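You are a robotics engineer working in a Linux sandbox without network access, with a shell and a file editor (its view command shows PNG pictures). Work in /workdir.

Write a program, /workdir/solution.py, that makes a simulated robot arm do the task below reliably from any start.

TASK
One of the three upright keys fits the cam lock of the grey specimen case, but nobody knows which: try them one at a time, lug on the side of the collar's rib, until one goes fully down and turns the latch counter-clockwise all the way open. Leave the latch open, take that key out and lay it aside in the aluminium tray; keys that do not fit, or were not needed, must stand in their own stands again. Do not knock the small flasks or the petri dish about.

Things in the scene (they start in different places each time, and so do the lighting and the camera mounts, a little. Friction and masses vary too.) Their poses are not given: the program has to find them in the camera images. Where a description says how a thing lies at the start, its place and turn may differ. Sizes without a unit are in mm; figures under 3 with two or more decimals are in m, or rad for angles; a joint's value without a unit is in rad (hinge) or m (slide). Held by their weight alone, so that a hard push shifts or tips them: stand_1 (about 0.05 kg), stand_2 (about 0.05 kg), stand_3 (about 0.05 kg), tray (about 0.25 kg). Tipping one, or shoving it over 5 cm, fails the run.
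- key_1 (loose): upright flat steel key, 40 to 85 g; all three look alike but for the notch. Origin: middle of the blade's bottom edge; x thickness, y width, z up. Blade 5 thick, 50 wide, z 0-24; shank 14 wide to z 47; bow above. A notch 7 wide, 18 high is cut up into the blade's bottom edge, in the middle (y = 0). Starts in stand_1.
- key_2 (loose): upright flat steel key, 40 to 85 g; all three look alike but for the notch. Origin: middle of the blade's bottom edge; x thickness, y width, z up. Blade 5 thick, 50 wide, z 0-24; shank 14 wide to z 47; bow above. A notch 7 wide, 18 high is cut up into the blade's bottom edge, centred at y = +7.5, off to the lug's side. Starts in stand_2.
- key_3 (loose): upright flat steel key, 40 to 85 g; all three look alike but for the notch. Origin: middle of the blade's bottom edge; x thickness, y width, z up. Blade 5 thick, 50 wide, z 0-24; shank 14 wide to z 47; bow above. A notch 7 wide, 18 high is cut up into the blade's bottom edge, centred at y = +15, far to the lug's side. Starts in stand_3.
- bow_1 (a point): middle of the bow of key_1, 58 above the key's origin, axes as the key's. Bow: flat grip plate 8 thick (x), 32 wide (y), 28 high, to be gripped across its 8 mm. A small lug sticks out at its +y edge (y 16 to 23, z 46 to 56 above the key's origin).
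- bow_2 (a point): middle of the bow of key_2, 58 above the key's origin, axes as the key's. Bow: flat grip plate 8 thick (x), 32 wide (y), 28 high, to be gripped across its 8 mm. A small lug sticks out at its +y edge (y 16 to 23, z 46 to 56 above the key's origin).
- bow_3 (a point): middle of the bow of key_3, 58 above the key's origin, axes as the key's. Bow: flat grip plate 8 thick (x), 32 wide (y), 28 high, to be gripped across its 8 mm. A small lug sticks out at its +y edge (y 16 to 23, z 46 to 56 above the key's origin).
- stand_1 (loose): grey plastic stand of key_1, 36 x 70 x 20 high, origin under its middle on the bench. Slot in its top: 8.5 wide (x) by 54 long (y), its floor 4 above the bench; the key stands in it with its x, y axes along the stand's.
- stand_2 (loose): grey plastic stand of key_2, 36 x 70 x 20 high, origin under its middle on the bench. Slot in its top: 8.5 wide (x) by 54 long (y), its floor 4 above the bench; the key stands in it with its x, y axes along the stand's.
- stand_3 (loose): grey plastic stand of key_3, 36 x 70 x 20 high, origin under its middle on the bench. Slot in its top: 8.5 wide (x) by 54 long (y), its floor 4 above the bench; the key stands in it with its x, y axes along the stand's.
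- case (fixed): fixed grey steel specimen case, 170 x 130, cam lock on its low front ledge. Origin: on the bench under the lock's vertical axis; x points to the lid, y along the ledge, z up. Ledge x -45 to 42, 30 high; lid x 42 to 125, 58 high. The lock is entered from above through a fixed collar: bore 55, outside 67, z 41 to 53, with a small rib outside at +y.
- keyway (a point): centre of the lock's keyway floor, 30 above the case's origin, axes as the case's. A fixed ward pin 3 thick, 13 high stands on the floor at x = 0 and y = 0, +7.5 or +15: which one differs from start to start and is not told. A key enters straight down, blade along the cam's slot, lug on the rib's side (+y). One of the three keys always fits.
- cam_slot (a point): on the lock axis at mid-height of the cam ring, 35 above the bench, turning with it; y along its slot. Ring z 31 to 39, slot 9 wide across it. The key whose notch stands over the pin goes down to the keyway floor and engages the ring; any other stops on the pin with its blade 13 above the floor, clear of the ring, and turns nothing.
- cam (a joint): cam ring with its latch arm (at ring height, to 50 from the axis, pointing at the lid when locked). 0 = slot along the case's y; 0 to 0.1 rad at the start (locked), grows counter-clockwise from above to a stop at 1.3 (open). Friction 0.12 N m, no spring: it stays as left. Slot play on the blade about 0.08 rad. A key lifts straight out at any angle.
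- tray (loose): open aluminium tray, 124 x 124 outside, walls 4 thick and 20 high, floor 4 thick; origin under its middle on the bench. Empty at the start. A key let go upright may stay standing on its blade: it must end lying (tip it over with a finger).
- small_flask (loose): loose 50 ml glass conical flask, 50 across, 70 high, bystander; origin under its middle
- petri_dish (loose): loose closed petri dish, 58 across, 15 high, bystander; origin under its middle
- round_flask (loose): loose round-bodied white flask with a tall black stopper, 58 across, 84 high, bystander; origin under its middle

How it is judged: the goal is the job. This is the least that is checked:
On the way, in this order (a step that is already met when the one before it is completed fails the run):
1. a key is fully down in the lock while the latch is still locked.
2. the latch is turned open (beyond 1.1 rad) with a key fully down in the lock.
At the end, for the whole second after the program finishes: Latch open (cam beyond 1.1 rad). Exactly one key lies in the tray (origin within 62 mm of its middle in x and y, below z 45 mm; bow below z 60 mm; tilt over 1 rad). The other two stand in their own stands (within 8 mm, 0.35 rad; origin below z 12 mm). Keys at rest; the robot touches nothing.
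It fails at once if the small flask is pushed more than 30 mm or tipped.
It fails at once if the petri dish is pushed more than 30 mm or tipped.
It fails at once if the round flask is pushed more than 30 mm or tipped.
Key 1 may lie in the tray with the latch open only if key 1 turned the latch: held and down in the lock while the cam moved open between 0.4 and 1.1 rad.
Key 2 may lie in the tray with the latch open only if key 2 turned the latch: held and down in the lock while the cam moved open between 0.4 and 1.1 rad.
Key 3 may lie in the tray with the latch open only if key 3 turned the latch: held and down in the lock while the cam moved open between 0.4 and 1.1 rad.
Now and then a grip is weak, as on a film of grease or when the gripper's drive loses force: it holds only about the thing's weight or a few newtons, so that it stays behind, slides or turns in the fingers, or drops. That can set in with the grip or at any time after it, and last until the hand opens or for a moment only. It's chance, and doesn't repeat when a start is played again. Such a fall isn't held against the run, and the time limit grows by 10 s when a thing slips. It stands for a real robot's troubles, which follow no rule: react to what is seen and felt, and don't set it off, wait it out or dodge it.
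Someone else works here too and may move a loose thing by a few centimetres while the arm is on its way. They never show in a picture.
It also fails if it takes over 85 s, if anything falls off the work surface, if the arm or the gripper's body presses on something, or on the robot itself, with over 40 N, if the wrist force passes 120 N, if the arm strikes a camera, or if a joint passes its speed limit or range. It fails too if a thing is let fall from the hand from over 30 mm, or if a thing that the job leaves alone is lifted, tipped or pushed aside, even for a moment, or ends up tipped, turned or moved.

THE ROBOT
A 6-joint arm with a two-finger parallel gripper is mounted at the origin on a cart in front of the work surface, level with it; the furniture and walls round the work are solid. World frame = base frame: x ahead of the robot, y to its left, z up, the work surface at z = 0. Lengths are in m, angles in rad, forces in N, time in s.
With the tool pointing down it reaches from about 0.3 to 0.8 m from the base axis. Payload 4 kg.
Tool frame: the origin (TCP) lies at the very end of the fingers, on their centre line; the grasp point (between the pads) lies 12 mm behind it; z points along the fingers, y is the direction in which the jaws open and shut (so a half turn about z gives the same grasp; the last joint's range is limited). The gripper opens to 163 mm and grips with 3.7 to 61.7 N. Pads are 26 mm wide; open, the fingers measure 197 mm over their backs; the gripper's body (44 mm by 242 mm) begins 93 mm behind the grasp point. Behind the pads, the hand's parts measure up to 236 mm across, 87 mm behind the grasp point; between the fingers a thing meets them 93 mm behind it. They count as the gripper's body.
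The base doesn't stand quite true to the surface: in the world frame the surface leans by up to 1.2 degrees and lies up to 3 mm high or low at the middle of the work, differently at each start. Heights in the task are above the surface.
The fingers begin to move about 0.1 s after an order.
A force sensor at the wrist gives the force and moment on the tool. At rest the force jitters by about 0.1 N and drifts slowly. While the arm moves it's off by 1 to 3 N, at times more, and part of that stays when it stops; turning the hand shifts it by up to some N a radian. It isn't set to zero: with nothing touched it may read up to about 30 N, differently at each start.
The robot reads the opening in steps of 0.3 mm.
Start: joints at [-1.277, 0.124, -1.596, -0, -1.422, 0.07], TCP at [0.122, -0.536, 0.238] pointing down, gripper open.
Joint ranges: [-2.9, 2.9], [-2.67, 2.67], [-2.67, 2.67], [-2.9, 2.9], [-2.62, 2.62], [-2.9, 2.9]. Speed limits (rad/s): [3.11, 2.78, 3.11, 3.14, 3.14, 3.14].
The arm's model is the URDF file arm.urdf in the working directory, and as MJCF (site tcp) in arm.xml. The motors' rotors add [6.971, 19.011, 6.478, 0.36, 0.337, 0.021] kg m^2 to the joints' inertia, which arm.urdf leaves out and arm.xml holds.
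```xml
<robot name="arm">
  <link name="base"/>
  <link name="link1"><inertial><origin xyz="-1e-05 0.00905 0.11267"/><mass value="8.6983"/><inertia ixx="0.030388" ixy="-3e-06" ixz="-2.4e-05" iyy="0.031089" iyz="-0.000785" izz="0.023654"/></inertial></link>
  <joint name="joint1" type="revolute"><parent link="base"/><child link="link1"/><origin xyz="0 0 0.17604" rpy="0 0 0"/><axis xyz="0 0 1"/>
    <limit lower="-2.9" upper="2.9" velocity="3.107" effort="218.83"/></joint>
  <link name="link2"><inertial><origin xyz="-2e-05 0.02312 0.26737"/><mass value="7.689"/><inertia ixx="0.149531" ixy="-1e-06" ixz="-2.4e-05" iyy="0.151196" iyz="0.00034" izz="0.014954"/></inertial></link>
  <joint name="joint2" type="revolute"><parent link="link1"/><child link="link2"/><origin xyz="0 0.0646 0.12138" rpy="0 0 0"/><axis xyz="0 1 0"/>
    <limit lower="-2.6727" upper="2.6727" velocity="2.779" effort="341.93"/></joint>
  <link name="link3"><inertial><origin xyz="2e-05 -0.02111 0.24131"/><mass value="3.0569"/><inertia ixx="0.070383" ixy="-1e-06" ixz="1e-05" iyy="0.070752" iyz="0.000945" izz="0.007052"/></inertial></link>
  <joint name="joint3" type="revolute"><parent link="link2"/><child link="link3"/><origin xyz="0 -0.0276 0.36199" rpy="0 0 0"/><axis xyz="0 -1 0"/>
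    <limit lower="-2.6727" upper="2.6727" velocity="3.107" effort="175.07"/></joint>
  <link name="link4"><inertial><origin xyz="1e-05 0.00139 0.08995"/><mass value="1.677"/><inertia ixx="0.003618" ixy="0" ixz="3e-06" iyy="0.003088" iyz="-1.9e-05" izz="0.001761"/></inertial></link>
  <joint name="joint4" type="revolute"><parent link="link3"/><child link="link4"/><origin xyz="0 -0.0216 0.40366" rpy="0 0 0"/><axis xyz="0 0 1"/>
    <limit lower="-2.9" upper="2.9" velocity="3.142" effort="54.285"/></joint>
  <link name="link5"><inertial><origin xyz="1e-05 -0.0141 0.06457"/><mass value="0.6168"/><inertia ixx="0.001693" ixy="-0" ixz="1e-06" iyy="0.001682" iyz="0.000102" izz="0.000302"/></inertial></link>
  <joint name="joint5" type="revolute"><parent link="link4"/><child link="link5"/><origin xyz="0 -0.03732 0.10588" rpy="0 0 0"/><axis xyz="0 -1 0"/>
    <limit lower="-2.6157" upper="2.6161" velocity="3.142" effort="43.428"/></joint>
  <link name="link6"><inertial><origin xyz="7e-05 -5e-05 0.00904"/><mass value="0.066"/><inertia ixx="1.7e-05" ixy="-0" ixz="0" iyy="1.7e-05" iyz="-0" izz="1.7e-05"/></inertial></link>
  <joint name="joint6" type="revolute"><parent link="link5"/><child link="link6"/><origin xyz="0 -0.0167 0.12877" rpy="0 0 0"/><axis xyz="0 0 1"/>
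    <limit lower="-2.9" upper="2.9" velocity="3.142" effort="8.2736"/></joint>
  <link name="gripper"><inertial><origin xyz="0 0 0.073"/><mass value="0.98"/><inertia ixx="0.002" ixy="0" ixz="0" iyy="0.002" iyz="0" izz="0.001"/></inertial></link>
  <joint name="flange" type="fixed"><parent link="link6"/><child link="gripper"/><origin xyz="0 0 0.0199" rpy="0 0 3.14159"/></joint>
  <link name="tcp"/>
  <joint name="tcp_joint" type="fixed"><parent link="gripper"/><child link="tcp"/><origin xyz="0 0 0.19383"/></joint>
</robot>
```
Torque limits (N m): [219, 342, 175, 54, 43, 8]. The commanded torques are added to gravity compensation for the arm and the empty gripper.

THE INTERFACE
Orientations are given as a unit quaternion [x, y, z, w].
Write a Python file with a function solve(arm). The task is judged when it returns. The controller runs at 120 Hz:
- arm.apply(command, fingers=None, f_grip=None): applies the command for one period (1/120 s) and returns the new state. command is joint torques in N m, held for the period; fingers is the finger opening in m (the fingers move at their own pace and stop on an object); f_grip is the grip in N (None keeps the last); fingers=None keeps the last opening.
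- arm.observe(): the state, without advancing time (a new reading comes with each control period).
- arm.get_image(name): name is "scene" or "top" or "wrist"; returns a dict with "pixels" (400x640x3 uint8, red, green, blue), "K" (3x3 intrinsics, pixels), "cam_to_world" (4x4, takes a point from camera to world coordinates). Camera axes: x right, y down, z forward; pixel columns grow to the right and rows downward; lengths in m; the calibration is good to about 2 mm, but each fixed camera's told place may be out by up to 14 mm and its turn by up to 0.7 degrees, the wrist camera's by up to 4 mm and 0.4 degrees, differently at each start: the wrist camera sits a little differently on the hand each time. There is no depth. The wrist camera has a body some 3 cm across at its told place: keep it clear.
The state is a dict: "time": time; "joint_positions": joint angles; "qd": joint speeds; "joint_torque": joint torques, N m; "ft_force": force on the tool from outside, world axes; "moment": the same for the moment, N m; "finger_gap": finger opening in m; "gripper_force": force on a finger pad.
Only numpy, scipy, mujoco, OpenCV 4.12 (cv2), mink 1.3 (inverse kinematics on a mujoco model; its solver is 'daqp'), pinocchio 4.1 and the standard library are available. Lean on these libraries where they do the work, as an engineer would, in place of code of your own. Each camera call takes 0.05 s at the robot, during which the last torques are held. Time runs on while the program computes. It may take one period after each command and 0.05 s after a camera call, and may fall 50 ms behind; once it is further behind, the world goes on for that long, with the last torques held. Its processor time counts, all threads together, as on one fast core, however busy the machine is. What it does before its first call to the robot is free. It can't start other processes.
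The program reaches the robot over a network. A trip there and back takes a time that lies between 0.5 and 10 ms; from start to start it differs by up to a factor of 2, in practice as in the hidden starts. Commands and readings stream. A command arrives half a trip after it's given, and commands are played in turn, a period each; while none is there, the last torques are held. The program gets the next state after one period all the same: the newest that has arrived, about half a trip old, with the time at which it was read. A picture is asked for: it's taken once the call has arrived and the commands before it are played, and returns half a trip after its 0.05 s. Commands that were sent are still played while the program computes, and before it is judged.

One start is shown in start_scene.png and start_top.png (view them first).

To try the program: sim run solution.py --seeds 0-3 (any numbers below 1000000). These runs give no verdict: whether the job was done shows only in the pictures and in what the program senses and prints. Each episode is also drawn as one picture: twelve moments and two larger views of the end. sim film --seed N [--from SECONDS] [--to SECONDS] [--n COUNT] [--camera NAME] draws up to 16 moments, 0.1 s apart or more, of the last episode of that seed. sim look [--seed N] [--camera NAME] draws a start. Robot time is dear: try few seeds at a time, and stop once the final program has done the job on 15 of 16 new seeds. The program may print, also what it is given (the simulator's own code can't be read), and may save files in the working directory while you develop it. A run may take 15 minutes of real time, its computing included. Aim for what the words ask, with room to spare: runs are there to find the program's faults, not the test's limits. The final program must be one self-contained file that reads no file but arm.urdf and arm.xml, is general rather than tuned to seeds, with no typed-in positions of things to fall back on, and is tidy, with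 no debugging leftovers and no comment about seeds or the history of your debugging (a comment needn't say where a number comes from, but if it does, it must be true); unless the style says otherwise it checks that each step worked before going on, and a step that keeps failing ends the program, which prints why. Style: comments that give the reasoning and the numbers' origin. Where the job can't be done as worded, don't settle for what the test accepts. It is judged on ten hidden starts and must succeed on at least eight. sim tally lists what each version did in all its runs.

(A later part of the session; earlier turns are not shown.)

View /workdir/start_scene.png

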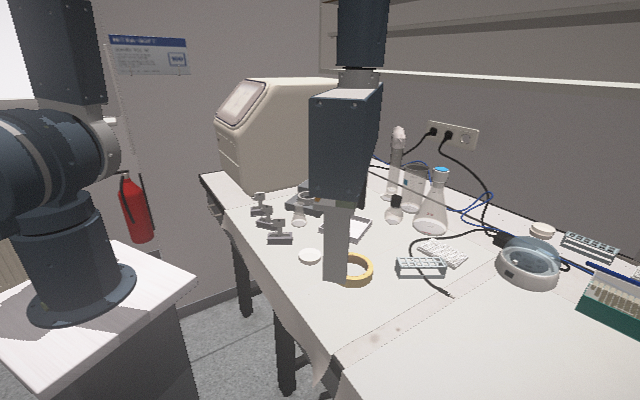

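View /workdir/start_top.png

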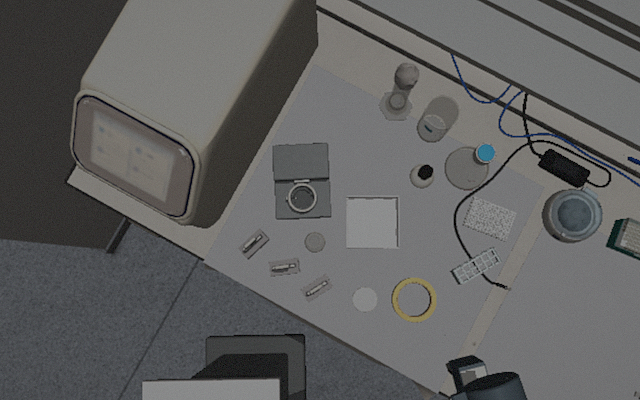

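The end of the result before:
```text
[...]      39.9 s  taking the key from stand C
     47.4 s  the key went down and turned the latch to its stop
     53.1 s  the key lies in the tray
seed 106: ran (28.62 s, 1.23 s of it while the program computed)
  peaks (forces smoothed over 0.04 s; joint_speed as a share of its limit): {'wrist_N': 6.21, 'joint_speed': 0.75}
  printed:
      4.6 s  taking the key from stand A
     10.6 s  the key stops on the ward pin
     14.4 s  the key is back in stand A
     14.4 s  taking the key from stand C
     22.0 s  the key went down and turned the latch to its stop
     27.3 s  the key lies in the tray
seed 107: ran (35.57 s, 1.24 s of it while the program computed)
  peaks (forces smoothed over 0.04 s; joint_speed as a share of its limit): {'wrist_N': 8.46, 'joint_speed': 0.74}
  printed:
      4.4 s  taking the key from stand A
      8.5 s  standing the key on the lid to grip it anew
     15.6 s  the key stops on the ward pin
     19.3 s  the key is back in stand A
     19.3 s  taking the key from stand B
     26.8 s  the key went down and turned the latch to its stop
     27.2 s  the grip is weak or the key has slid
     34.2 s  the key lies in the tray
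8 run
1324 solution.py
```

```bash
cd /workdir && cat ends.py; sim film --seed 115 --from 8 --to 32 --n 16 --camera wrist; python - <<'E'
import cv2, numpy as np
m=cv2.imread('m.png')
cs=[(1655,607),(1650,1470),(1638,1088),(700,145)]
t=[]
for x,y in cs:
    c=m[y-60:y+60,x-60:x+60]
    g=cv2.cvtColor(c,cv2.COLOR_BGR2LAB).astype(np.float32)
    c=cv2.resize(c,None,fx=4,fy=4,interpolation=cv2.INTER_CUBIC).astype(np.float32)
    med=np.median(c.reshape(-1,3),0)
    t.append(np.clip((c-med)*3+128,0,255).astype(np.uint8))
cv2.imwrite('z.png',np.hstack(t))
E
```

View /workdir/z.png

```text
import cv2,numpy as np,sys,re
fs=re.findall(r'picture: (\S+)',open('out.txt').read())
o=[]
for f in fs:
    im=cv2.imread(f)[675:]; t=cv2.resize(im[110:370,760:1060],(519,450)); im=np.hstack([im[:,:600][:,60:500],t]);im=np.uint8(255*(im/255.)**.7); cv2.putText(im,f.split('_')[-1],(150,30),0,1,(0,0,255),2); o.append(im)
if len(o)%2:o.append(o[0]*0)
cv2.imwrite('m.png',np.vstack([np.hstack(o[i:i+2]) for i in range(0,len(o),2)]))
picture: /workdir/pics/part_2_115.png
```

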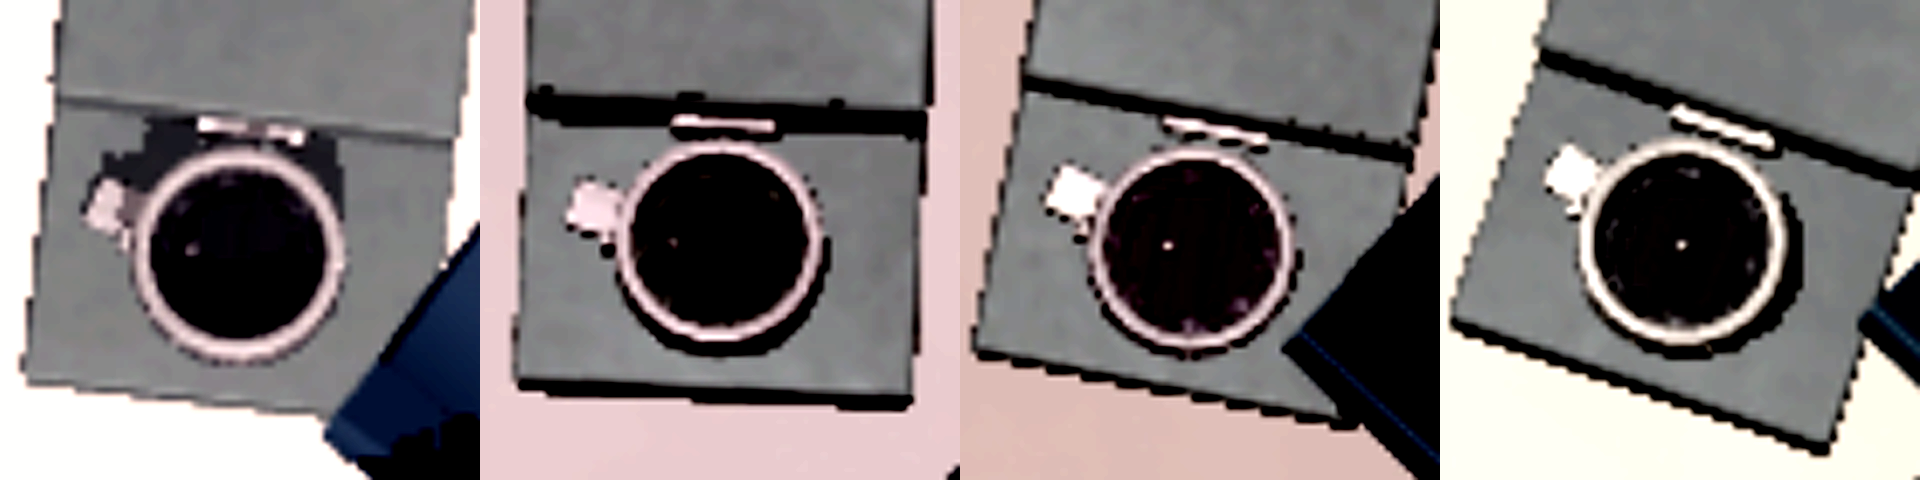

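View /workdir/pics/part_2_115.png

```bash
cd /workdir && cat src/c_job.py | grep -v '#DBG'
```

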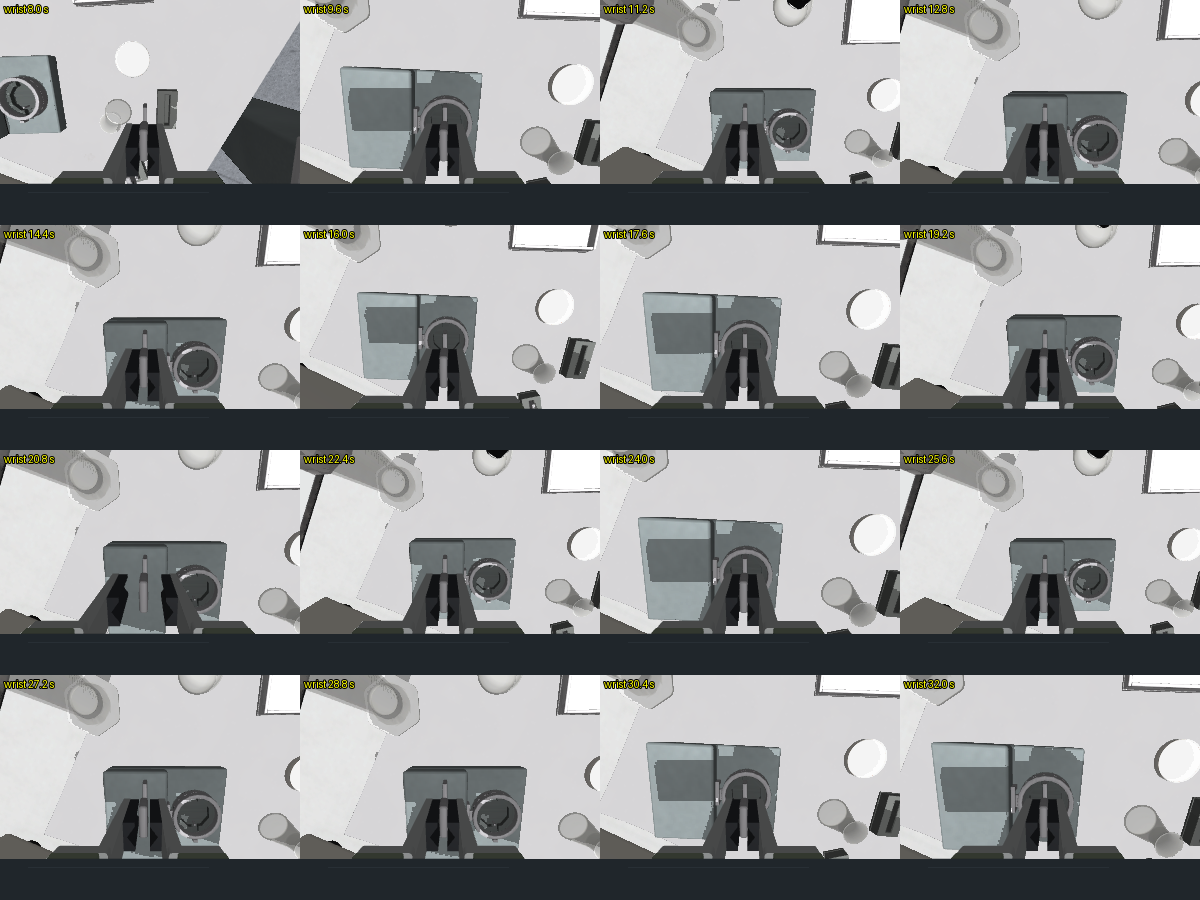

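```text


# ----------------------------------------------------------------------- job

# Heights and sizes from the task.
KEYWAY_FLOOR, PIN_TOP, COLLAR_TOP, LID_TOP = 30 * MM, 43 * MM, 53 * MM, 58 * MM
TRAY_FLOOR, BOW_THICKNESS, BOW_WIDTH, BLADE_WIDTH = 4 * MM, 8 * MM, 32 * MM, 50 * MM
COLLAR = MM * np.array([(-34, -34, 30), (34, 34, 53)])
LATCH_STOP = 1.3
SLOT_ANGLE = 0.05  # the middle of the cam's starting range

WIDE = 0.163  # fully open, the fingers hide least from the camera
OPEN = 36 * MM  # clears the bow by 14 mm a side and keeps the fingers off the neighbours
CAGE = 13 * MM  # lets go of a key, but catches it before it leans the 4 degrees that topple it
PINCH_ROOM = 10 * MM  # each side of a lying key; the lug takes 7 of it
GRASP_HEIGHT = 54 * MM  # on the key: the pads then cover the whole height of the bow
CARRY_HEIGHT = 100 * MM  # of the blade's edge: above the tallest bystander (84 mm)
GRIP_TRIES = 6  # weak grips can come several in a row
MARGIN = 8 * MM  # kept between the robot and the furniture
LID_SPOT = frame(0.07, -0.03, LID_TOP)  # on the case: all of a key is on the lid, however turned

DOWN = np.diag([1.0, -1, -1, 1])
# Points on the hand's body and the camera's, in the tool frame, from the task's sizes.
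HAND_POINTS = MM * np.array(
    [(x, y, z) for x in (-22, 22) for y in np.linspace(-121, 121, 13) for z in (-99, -150, -194)]
    + [(x, y, z) for x in (57, 87) for y in (-15, 25) for z in (-158, -188)])
WRIST = np.array([[0, 0, -0.3425]])  # joint 5 in the tool frame, from the arm's model


def robot_points(hand):
    """Points on the hand and on the housing of joint 5.

    In top pictures the housing is a drum of 48 mm radius that reaches 125 mm to the left of the
    wrist. Its axis is square to the hand and to the forearm, which slopes down by about 30 degrees.
    """
    wrist, along = carry(hand, WRIST)[0], hand[:3, 2]
    left = unit(np.cross(np.r_[unit(wrist[:2]), -0.6], along))
    angles = np.arange(12)[:, None] * np.pi / 6
    ring = wrist + 0.048 * (np.cos(angles) * along + np.sin(angles) * np.cross(along, left))
    return np.vstack([carry(hand, HAND_POINTS)] + [ring + d * left for d in (0, 0.06, 0.125)])


def grasp(pitch=0.0):
    """The hand's pose in the key's frame, leaning by `pitch` away from the lug's side.

    The camera is on the side away from the lug: only that way round can joint 6 make the whole
    turn in the lock.
    """
    return (frame(z=GRASP_HEIGHT) @ turned((pitch, 0, 0)) @ frame(yaw=-np.pi / 2) @ DOWN
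            @ frame(z=12 * MM))


def pinching(lean, corner, flip):
    """The hand's pose in the frame of a lying key, jaws across its width.

    It leans towards the bow's end; the pads' corner on that side is level with the key's
    underside, `corner` along the key.
    """
    return (frame(4 * MM, 0, corner) @ turned((0, lean - np.pi / 2, 0)) @ DOWN
            @ frame(-13 * MM, yaw=flip))


def rolled(angle, height):
    """A key leant across its thickness, about the line `height` above its blade's edge."""
    return frame(z=height) @ turned((0, angle, 0)) @ frame(z=-height)


class Job:
    def __init__(self, arm):
        self.robot = Robot(arm)
        shots = [arm.get_image("top") for _ in range(3)]  # averaged, as this camera is noisy
        pixels = np.mean([shot["pixels"] for shot in shots], axis=0)
        self.scene = Scene(Picture(dict(shots[0], pixels=pixels)))
        self.pitch, self.held = 0.0, grasp()  # how the hand sits on the key
        self.corner = 0.0  # where the bow's corner showed when the key was gripped
        self.doubt = False  # the key may not sit in the fingers as `held` says
        self.regrips = 0  # of the present key
        self.lock_pitch, self.lock_roll = 0.0, 0.0  # how the hand must lean at the lock
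        self.lug = {}  # per stand, the pictures' evidence that the lug is at its +y end
        self.latch_open = self.laid_aside = False

    def say(self, text):
        print(f"{self.robot.time:5.1f} s  {text}")

    # ---- moving

    def clearance(self, *hands):
        to_bench = inv(self.scene.bench)
        return min(furniture_distance(carry(to_bench, robot_points(h))).min() for h in hands)

    def route(self, goal):
        """A path to `goal` and its duration, or None.

        It swings wide of the analyser if the straight way is too tight, and turns the long way
        round if joint 6 would run out of range.
        """
        start = self.robot.target
        short = difference(goal, start)
        long = np.r_[short[:3], short[3:] - 2 * np.pi * unit(short[3:])]
        least = min(MARGIN, self.clearance(start, goal)) - 2 * MM
        ways = (short, long) if abs(short[5]) > 0.5 else (short,)
        for twist, bulge in itertools.product(ways, (0, 0.02, 0.05, 0.09, 0.14)):
            aside = np.r_[-bulge * ANALYSER[:3, 1], 0, 0, 0]

            def path(u):
                return displaced(start, twist * u + aside * 4 * u * (1 - u))

            length, angle = np.linalg.norm(twist[:3]) + 2 * bulge, np.linalg.norm(twist[3:])
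            count = 2 + int(length / 0.025 + angle / 0.2)
            poses = [path(u) for u in np.linspace(0, 1, count + 1)]
            joints = self.robot.joints_along(poses) if self.clearance(*poses) > least else None
            if joints is not None:
                # Minimum jerk peaks at 1.875 d/T and 5.8 d/T^2. This keeps to 0.6 m/s, 2 m/s^2,
                # 8 rad/s^2 and three quarters of the joints' speed limits.
                rate = (abs(np.diff(joints, axis=0)) * count / SPEED_LIMITS).max()
                return path, max(0.2, length / 0.32, np.sqrt(2.9 * length), np.sqrt(0.7 * angle),
                                 2.5 * rate)
        return None

    def follow(self, *move, **how):
        stopped = self.robot.follow(*move, **how)
        if self.robot.opening == 0 and self.robot.empty:
            raise Dropped
        return stopped

    def approach(self, goal, force=7):
        """Go where something may be in the way; False if it was."""
        route = self.route(goal)
        if not route:
            raise Failure("the arm cannot get to where it is needed")
        return not self.follow(*route, pushed(force))

    def travel(self, goal):
        if not self.approach(goal, force=20):
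            raise Failure("the hand ran into something")

    def feel(self, shift, speed=0.025):
        """Creep along `shift` until something is touched; True if so."""
        start = self.robot.target
        self.robot.wait(0.05)
        # 5 N is clear of the 1 to 3 N by which the sensor is off while the arm moves.
        return self.follow(lambda u: displaced(start, np.r_[shift * u, 0, 0, 0]),
                           np.linalg.norm(shift) / speed + 0.1, pushed(5), steady=True)

    def key_pose(self):
        return self.robot.target @ inv(self.held)

    def key_height(self, base):
        """Height of the held key's blade edge in the frame `base`."""
        return (inv(base) @ self.robot.hand @ inv(self.held))[2, 3]

    def lower(self, key, start, end):
        """Bring the held key to `start` above the pose `key`, then feel on down to `end`."""
        return (not self.approach(key @ frame(z=start) @ self.held)
                or self.feel(key[:3, 2] * (end - start)))

    def above(self, key):
        """The key pose `key`, drawn out along its own axis to carrying height."""
        return key @ frame(z=CARRY_HEIGHT - (inv(self.scene.bench) @ key)[2, 3])

    def withdraw(self):
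        self.travel(self.above(self.key_pose()) @ self.held)

    # ---- seeing

    def view(self, x, y, height, yaw):
        """Take a picture from about there, keeping well off the analyser."""
        hand = frame(x, y, height, yaw) @ DOWN
        while self.clearance(hand) < 3 * MARGIN:
            hand[:3, 3] -= 0.01 * unit(ANALYSER[:3, 0] / 2 + ANALYSER[:3, 1])
        self.travel(hand)
        return self.robot.look()

    def survey(self):
        """Wrist views over stands and case, from different sides, fitted together."""
        scene, sightings, pictures = self.scene, [], []

        def take(x, y, height, yaw):
            picture = self.view(x, y, height, yaw)
            pictures.append(picture)
            for name in ("case",) + Scene.STANDS:
                model = (CASE, CASE_PLAN) if name == "case" else (STOCKED_STAND, STAND_PLAN)
                before = scene.places[name]
                if scene.in_view(picture, name) and scene.locate(picture, name, *model, turn=0.21):
                    # The camera's errors make up to about 10 mm between views; more is a move.
                    if name != "case" and np.hypot(*(scene.places[name] - before)[:2]) > 0.012:
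                        sightings[:] = [s for s in sightings if s[1] != name]
                    sightings.append((picture, name, model[0]))

        def unseen(name):
            return all(n != name for _, n, _ in sightings)

        self.robot.opening = WIDE
        stands = np.mean([scene.places[name][:2] for name in Scene.STANDS], axis=0)
        case = scene.places["case"]
        for share, height, turn in ((0.05, 0.21, 0.1), (0.5, 0.18, -1.1), (0.6, 0.15, -2.1)):
            take(*(stands + share * (case[:2] - stands)), height, case[2] + turn)
        for name in filter(unseen, scene.places):
            if name != "tray":
                take(*scene.places[name][:2], 0.16, case[2] - 1.5)
        self.robot.opening = OPEN
        if unseen("case"):
            raise Failure("the wrist camera does not show the case")
        scene.calibrate(sightings)
        scene.places["tray"][:2] += (scene.places["case"] - case)[:2]  # the top camera's error
        for name in filter(unseen, Scene.STANDS):  # the top camera took something else for it
            scene.places[name] = np.r_[stands, 0]
            if not any(scene.locate(p, name, STOCKED_STAND, STAND_PLAN, 0.22, np.pi / 2)
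                       for p in pictures):
                raise Failure(f"the wrist camera does not show {name}")
        self.lug = {name: sum(scene.lug_side(p, self.in_stand(name))
                              for p, n, _ in sightings if n == name) for name in Scene.STANDS}
        for name in Scene.STANDS:
            self.face_lug(name)

    def face_lug(self, name):
        """Give the stand the yaw that puts the key's lug at +y, if the pictures are clear on it."""
        if self.lug[name] < -0.5:  # one good view gives 0.5 to 0.8, shadows up to 0.2
            self.scene.places[name] = self.scene.places[name] + (0, 0, np.pi)
            self.lug[name] *= -1

    def settle_lug(self, name):
        """If the survey left the lug's side open, look at the bow's flat side."""
        for distance in (0.13, 0.16):
            if self.lug[name] < 0.25:
                x, y, yaw = self.scene.places[name]
                yaw = wrap(2 * yaw) / 2  # from the side that is further from the robot
                picture = self.view(*carry(frame(x, y, 0, yaw), np.array([distance, 0.03, 0]))[:2],
                                    0.13, yaw - np.pi / 2)
                if self.scene.locate(picture, name, STOCKED_STAND, STAND_PLAN):
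                    self.lug[name] += self.scene.lug_side(picture, self.in_stand(name))
                    self.face_lug(name)

    def hover(self, name, shape, plan, pose):
        """Go to pose() over a loose thing and find it anew, until it is where expected."""
        for attempt in range(4):
            self.travel(pose())
            before, picture = self.scene.places[name], self.robot.look()
            if (self.scene.locate(picture, name, shape, plan, reach=0.055 + 0.02 * attempt)
                    and np.hypot(*(self.scene.places[name] - before)[:2]) < 0.008):
                return picture
        raise Failure(f"the wrist camera does not show {name}")

    def still_there(self, picture, name, shape):
        share, _ = picture.support(shape, self.scene.to_camera(picture) @ self.scene.pose(name))
        return share > 0.4

    def ends(self, picture, key, window, corner=0.0):
        """How many pixels blade tip and bow corner lie off a key at `key`, and how clearly.

        The corner is expected `corner` pixels off.
        """
        to_camera, result = self.scene.to_camera(picture) @ key, []
        for end, shift in ((BLADE_TIP, 0.0), (BOW_CORNER, corner)):
            points, normal, found, clear = picture.edges(end, to_camera, window, False, shift)
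            offsets = ((found - picture.project(to_camera, points)) * normal).sum(1) - shift
            result.append((np.median(offsets), np.median(clear)) if len(points) else (0, 0))
        return np.array(result).T

    def slipped(self, picture, tip=True):
        """Whether the grip is weak or the key has moved in the fingers.

        An end has moved if it shows elsewhere; if it shows nowhere, it only lacks contrast. A
        pixel is about 1 mm of sliding at the corner and 0.7 mm of swing at the tip. The tip is no
        use in slot or collar, whose edges lie next to it. If regripping does not help, it is the
        background that misleads, and the job goes on by touch.
        """
        key = picture.hand @ inv(self.held)
        offset, clear = self.ends(picture, key, 4, self.corner)
        in_place = (abs(offset) < (2.4, 1.5)) & (clear > 0.1)
        moved = ~in_place & (self.ends(picture, key, 14, self.corner)[1] > 0.3)
        return self.robot.weak or (self.regrips < 3 and (moved[1] or (tip and moved[0])))

    # ---- holding a key

    def close(self, pitch):
        """Close on a key, with the hand at grasp(pitch); False if the grip is not a firm one."""
        robot = self.robot
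        self.pitch, self.held = pitch, grasp(pitch)
        robot.fingers(0)
        picture = robot.look()
        offset, clear = self.ends(picture, picture.hand @ inv(self.held), 16 if self.doubt else 4)
        self.corner = offset[1] if clear[1] > 0.1 else 0.0
        return abs(robot.gap - BOW_THICKNESS) < 1.2 * MM and not robot.weak

    def comes_along(self):
        """Lift 6 mm and see if the key follows; if not, go back down, still round its bow."""
        key = self.key_pose()
        self.travel(key @ frame(z=6 * MM) @ self.held)
        if self.slipped(self.robot.look(), tip=False):
            self.say("the grip is weak or the key has slid")
            self.feel(-6 * MM * key[:3, 2])
            return False
        return True

    def regrip(self, pitch):
        """Stand the key on the case's lid, let go and take it anew.

        On its flat blade the key rights itself, so after a slip only its place on the lid is
        unknown, and that the camera sees well.
        """
        self.say("standing the key on the lid to grip it anew")
        spots = [self.scene.pose("case") @ LID_SPOT @ frame(yaw=a) for a in (0, 0.35, 0.7, -0.4)]
        key = max(spots, key=lambda k: min(3 * MARGIN, self.clearance(k @ self.held,
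                                                                      k @ grasp(pitch))))
< truncated lines 306-423 >
...              return
            self.withdraw()
            self.doubt = attempt > 0  # the first time, the stand may just have been moved
        raise Failure(f"the key does not go into {name}")

    # ---- the lock

    def in_lock(self, angle, roll=0.0):
        """A key just off the keyway's floor; it leans about the middle of the cam ring."""
        return (self.scene.pose("case") @ frame(z=KEYWAY_FLOOR + 0.5 * MM, yaw=angle)
                @ rolled(roll, 5 * MM))

    def plan_lock(self):
        """Near the analyser, lean the hand, and the key in the cam's slot, just enough to pass."""
        options = sorted((pitch - 2 * roll, pitch, roll) for pitch in (0, 0.06, 0.12, 0.18, 0.24)
                         for roll in np.arange(0, -0.21, -0.02))
        for _, pitch, roll in options:
            keys = [self.in_lock(SLOT_ANGLE)] + [self.in_lock(a, roll) for a in np.arange(16) / 10]
            if all(self.clearance(key @ grasp(pitch)) > MARGIN - 2 * MM for key in keys):
                self.lock_pitch, self.lock_roll = pitch, roll
                return
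        raise Failure("the analyser leaves the hand no room to turn a key")

    def insert(self, key):
        """Lower the key over `key` (at bench height); the height at which it stops, or None."""
        # Pause just below the pin's top: a key that slides in the fingers gives no push back.
        if self.lower(key, COLLAR_TOP + 4 * MM, PIN_TOP - 3.5 * MM):
            return self.key_height(key)
        if self.slipped(self.robot.look(), tip=False):
            return None
        if self.feel(key[:3, 2] * (KEYWAY_FLOOR - 4 * MM - self.key_height(key))):
            return self.key_height(key)
        return None

    def leave_lock(self):
        """Lift the key out. On the pin it would topple if let go, so a retry only opens to CAGE."""
        for attempt in range(GRIP_TRIES):
            # From the third try on, only a weak grip is a reason to stay.
            if self.comes_along() or (attempt >= 2 and not self.robot.weak):
                break
            self.doubt = True
            self.robot.fingers(CAGE)
            self.close(self.pitch)
        self.withdraw()

    def change_grip(self, pitch):
        """Grip anew a key that is down in the lock, where the cam's slot keeps it upright."""
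        key = self.key_pose()
        for _ in range(GRIP_TRIES):
            self.robot.fingers(CAGE)
            self.robot.fingers(OPEN)
            self.approach(key @ grasp(pitch))
            if self.close(pitch):
                return
        raise Failure("the key cannot be gripped firmly in the lock")

    def turn(self, angle):
        """Turn the key from `angle` until the latch meets its stop; False if it turns nothing."""
        robot = self.robot
        if self.pitch != self.lock_pitch:
            self.change_grip(self.lock_pitch)
        # The key has just touched the floor: turn it at that height rather than the seen one.
        level = frame(z=self.key_height(self.in_lock(0)) + 0.5 * MM)

        def hand(a):
            return level @ self.in_lock(a, self.lock_roll) @ self.held

        def pried():
            return robot.gap > BOW_THICKNESS + 1.5 * MM

        def sweep(a, b, seconds, moment, steady):
            return self.follow(lambda u: hand(a + (b - a) * u), seconds,
                               lambda w: abs(w[5]) > moment or pushed(20)(w) or pried(), steady)

        for _ in range(GRIP_TRIES):
            self.travel(hand(angle))
            # The cam takes 0.12 N m, but the sensor can drift by 0.4 N m a radian, so only
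            # the short slow end is felt finely. With the slot's play the stop comes at 1.38.
            hit = sweep(angle, 1.25, 1.2, 1.2, False) or sweep(1.25, 1.52, 0.65, 0.4, True)
            reached = heading(inv(self.in_lock(0)) @ self.key_pose())
            if not hit:
                self.travel(hand(angle))
                return False
            firm = not pried() and not robot.weak
            angle = reached - 0.09  # back to the middle of the play, where the blade is free
            self.travel(hand(angle))
            if firm and reached > LATCH_STOP + 0.03:
                return True
            self.say("the turn stopped short, gripping the key anew")
            self.change_grip(self.lock_pitch)
            angle = min(angle, 1.2)
        raise Failure("the latch does not turn to its stop")

    def try_key(self):
        """True once the key has opened the latch, False if it stops on the ward pin."""
        # Corrections (x, y, yaw) to go through if the key lands on the cam ring or the collar.
        nudges = itertools.cycle([(0, 0, 0), (0, 0, -0.04), (0, 0, 0.04), (1.2 * MM, 0, 0),
                                  (-1.2 * MM, 0, 0), (0, 1.2 * MM, 0), (0, -1.2 * MM, 0)])
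        x, y, yaw = next(nudges)
        for _ in range(9):
            if self.latch_open:
                return True
            if self.doubt or self.pitch < self.lock_pitch:
                self.regrip(self.lock_pitch)
            key = self.scene.pose("case") @ frame(x, y, 0, SLOT_ANGLE + yaw)
            self.travel(self.above(key) @ self.held)
            if self.slipped(self.robot.look()):
                self.doubt = True
                continue
            height = self.insert(key)
            if height and height < KEYWAY_FLOOR + 4.5 * MM and self.turn(SLOT_ANGLE + yaw):
                self.latch_open = True
                self.say("the key went down and turned the latch to its stop")
            self.leave_lock()
            if self.latch_open or self.doubt:
                continue
            if not height or self.slipped(self.robot.look()):
                self.doubt = True
            elif abs(height - PIN_TOP) < 2.2 * MM:  # the ring's top is only 4 mm lower
                self.say("the key stops on the ward pin")
                return False
            else:
                self.say(f"the key stops at {height / MM:.0f} mm, lining it up anew")
                x, y, yaw = next(nudges)
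        if not self.latch_open:
            raise Failure("the key neither enters the lock nor stops on the pin")
        return True

    # ---- the tray

    def tray_middle(self):
        """The tray's floor, x square to the arm: the hand's long body then clears the flasks."""
        x, y, _ = self.scene.places["tray"]
        return self.scene.on_bench((x, y, np.arctan2(y, x) + np.pi / 2)) @ frame(z=TRAY_FLOOR)

    def lies_in_tray(self):
        self.robot.opening = 0.09
        self.travel(self.above(self.tray_middle() @ frame(y=0.04)) @ grasp())
        return self.scene.find_lying([self.robot.look()], self.scene.places["tray"][:2], 0.04,
                                     [(TRAY_FLOOR, 0)]) is not None

    def lay_aside(self):
        """Stand the key near one wall, then tip it over between the fingers, which ease it down."""
        def spot():
            return self.tray_middle() @ frame(-0.034)  # half the key's length from the middle

        if self.laid_aside:
            return
        for _ in range(4):
            self.hover("tray", TRAY, TRAY_PLAN, lambda: self.above(spot()) @ self.held)
            key = spot()
            self.travel(self.above(key) @ self.held)
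            self.lower(key, 30 * MM if self.doubt else 8 * MM, -6 * MM)
            if self.still_there(self.robot.look(), "tray", TRAY):
                break
            self.withdraw()
        else:
            raise Failure("the tray does not stay in its place")
        for _ in range(2):
            self.robot.fingers(30 * MM)
            # The leading finger lets the bow slip off at about 60 degrees, 64 mm further on.
            for x, z in ((0, 0), (0.025, -0.008), (0.06, -0.008)):
                self.approach(key @ frame(x, 0, z) @ self.held)
            self.withdraw()
            if self.lies_in_tray():
                self.say("the key lies in the tray")
                return
            self.travel(self.above(key) @ self.held)
        raise Failure("the key is not seen lying in the tray")

    # ---- a fallen key

    def recover(self, name):
        """Get a fallen key back into the fingers, from the bench, the lock or its stand."""
        robot, scene = self.robot, self.scene
        self.say("the key has fallen")
        place, robot.opening = robot.last_held[:2], WIDE
        self.travel(self.raised(robot.target, max(0, 0.15 - robot.hand[2, 3])))
        robot.fingers(WIDE)
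        pictures = [self.view(*place, 0.16, np.arctan2(place[1], place[0]) + turn)
                    for turn in (-1.5, 0)]
        # Flat on the bench, with its bow on a stand or the tray's wall, or across the collar.
        key = scene.find_lying(pictures, place, 0.15, [(0, 0), (0.012, 0.3), (0.052, 0.35)])
        if key is not None:
            middle = (inv(scene.pose("tray")) @ key @ (0, 0, 0.036, 1))[:2]
            self.laid_aside = self.latch_open and abs(middle).max() < 0.04
            if not self.laid_aside:
                self.stand_up(key, sum(scene.lug_side(picture, key) for picture in pictures))
        elif min("case", name, key=lambda n: np.hypot(*(scene.places[n][:2] - place))) == name:
            self.pick(name)
        else:  # it stands in the lock, perhaps aslant: closing on it rights it
            key = self.in_lock(LATCH_STOP if self.latch_open else SLOT_ANGLE, self.lock_roll)
            robot.opening = 0.09
            self.travel(self.above(key) @ grasp(self.lock_pitch))
            self.approach(key @ grasp(self.lock_pitch))
            self.doubt = True
            self.close(self.lock_pitch)
            self.leave_lock()

    def raised(self, pose, height):
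        return displaced(pose, np.r_[height * self.scene.bench[:3, 2], 0, 0, 0])

    def can_pinch(self, hand, width):
        """Whether the hand gets there, its open fingers clear of furniture, case and stands."""
        reach = width / 2 + PINCH_ROOM
        fingers = carry(hand, np.array([
            (x, side * y, -z) for x in (-0.016, 0, 0.016) for side in (-1, 1)
            for z in np.arange(0, 0.07, 0.01) for y in (reach, reach + 0.012 + z / 5)]))
        solids = [("case", box) for box in CASE.boxes + [COLLAR]]
        for name, (low, high) in solids + [(name, STAND.boxes[0]) for name in Scene.STANDS]:
            points = carry(inv(self.scene.pose(name)), fingers)
            if ((points > low - 2 * MM) & (points < high + 2 * MM)).all(1).any():
                return False
        over = self.raised(hand, 0.12)
        return self.clearance(hand, over) > MARGIN and self.route(over) is not None

    def pinch(self, hand, width):
        """From above `hand`, close on a lying key that is `width` wide there."""
        robot = self.robot
        for _ in range(GRIP_TRIES):
            robot.fingers(width + 2 * PINCH_ROOM)
            if not self.approach(self.raised(hand, 0.03)):
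                break
            # Down to the bench and just off it again, or a little past a key that is propped up.
            if self.feel(-0.034 * self.scene.bench[:3, 2]):
                self.approach(self.raised(robot.target, MM))
            robot.fingers(0)
            if abs(robot.gap - width) < 2 * MM and not robot.weak:
                return
        raise Failure("the fallen key cannot be gripped")

    def pull_clear(self, key):
        """Draw a lying key by its blade away from whatever crowds its bow."""
        for flip in (0, np.pi):
            hand = key @ pinching(0, 25 * MM, flip)
            if self.can_pinch(hand, BLADE_WIDTH):
                self.travel(self.raised(hand, 0.12))
                self.pinch(hand, BLADE_WIDTH)
                self.feel(-0.035 * np.r_[unit(key[:2, 2]), 0], speed=0.04)
                self.robot.fingers(BLADE_WIDTH + 2 * PINCH_ROOM)
                raise Dropped  # to be found anew
        raise Failure("the hand cannot get at the fallen key")

    def stand_up(self, key, lug):
        """Pinch a lying key across its bow, swing it upright on the lid and take it from there.

        The hand turns through a right angle. If there is room it leans towards the bow's end
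        for the pick-up, so that it need not lie quite flat to set the key down. Either way the
        pads cover the bow beyond z = 57 mm and miss the lug. `lug` is as Scene.lug_side gives it.
        """
        robot = self.robot
        for lean, corner, flip in ((0.4, 70.5, 0), (0.4, 70.5, np.pi), (0, 84, 0)):
            pinch = pinching(lean, corner * MM, flip)
            if self.can_pinch(key @ pinch, BOW_WIDTH):
                break
        else:
            self.pull_clear(key)
        robot.opening = BOW_WIDTH + 2 * PINCH_ROOM
        self.travel(self.raised(key @ pinch, 0.12))
        lug += self.scene.lug_side(robot.look(), key)
        self.pinch(key @ pinch, BOW_WIDTH)
        self.travel(self.raised(key @ pinch, 0.12))
        # At this yaw the arm leans in over free bench, and joint 6 can then take the key
        # whichever way its lug points.
        spot = self.scene.pose("case") @ LID_SPOT @ frame(yaw=0.67)
        upright_hand = spot @ frame(z=0.1, yaw=flip) @ DOWN
        self.travel(upright_hand)
        self.held = pinch
        self.travel(spot @ frame(z=0.025) @ pinch)
        if not self.lower(spot, 0.012, -0.012):
            raise Failure("the fallen key does not meet the lid")
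        robot.grip = 5.0  # ease off first, or the strain from touching down flicks the key over
        robot.wait(0.4)
        robot.fingers(BOW_WIDTH + 2 * PINCH_ROOM)
        robot.grip = GRIP
        self.travel(self.raised(robot.target, 0.06))
        key = spot @ frame(yaw=np.pi * (lug < 0))
        robot.opening = OPEN
        self.travel(upright_hand)
        self.travel(key @ frame(z=0.05) @ grasp())
        self.take_from_lid(key, 0.0)

    # ---- the whole job

    def persist(self, name, step):
        """Do a step with the key from stand `name`, fetching the key again whenever it falls."""
        fallen = False
        for _ in range(4):
            try:
                if fallen:
                    self.recover(name)
                return step()
            except Dropped:
                fallen = True
        raise Failure("the key keeps falling, or cannot be found again")

    def run(self):
        self.survey()
        self.plan_lock()
        # A key that is awkward to reach comes last, so it is only taken if it is the right one.
        # One of the three does fit: if all stopped on the pin, they get a second try.
        for name in 2 * sorted(Scene.STANDS, key=lambda n: self.plan_grasp(n)[0]):
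            self.persist(name, lambda: self.pick(name))
            if self.persist(name, self.try_key):
                return self.persist(name, self.lay_aside)
            self.persist(name, lambda: self.put_back(name))
        raise Failure("none of the three keys goes down in the lock")


def solve(arm):
    try:
        Job(arm).run()
    except Failure as failure:
        print(f"Stopped: {failure}")
```

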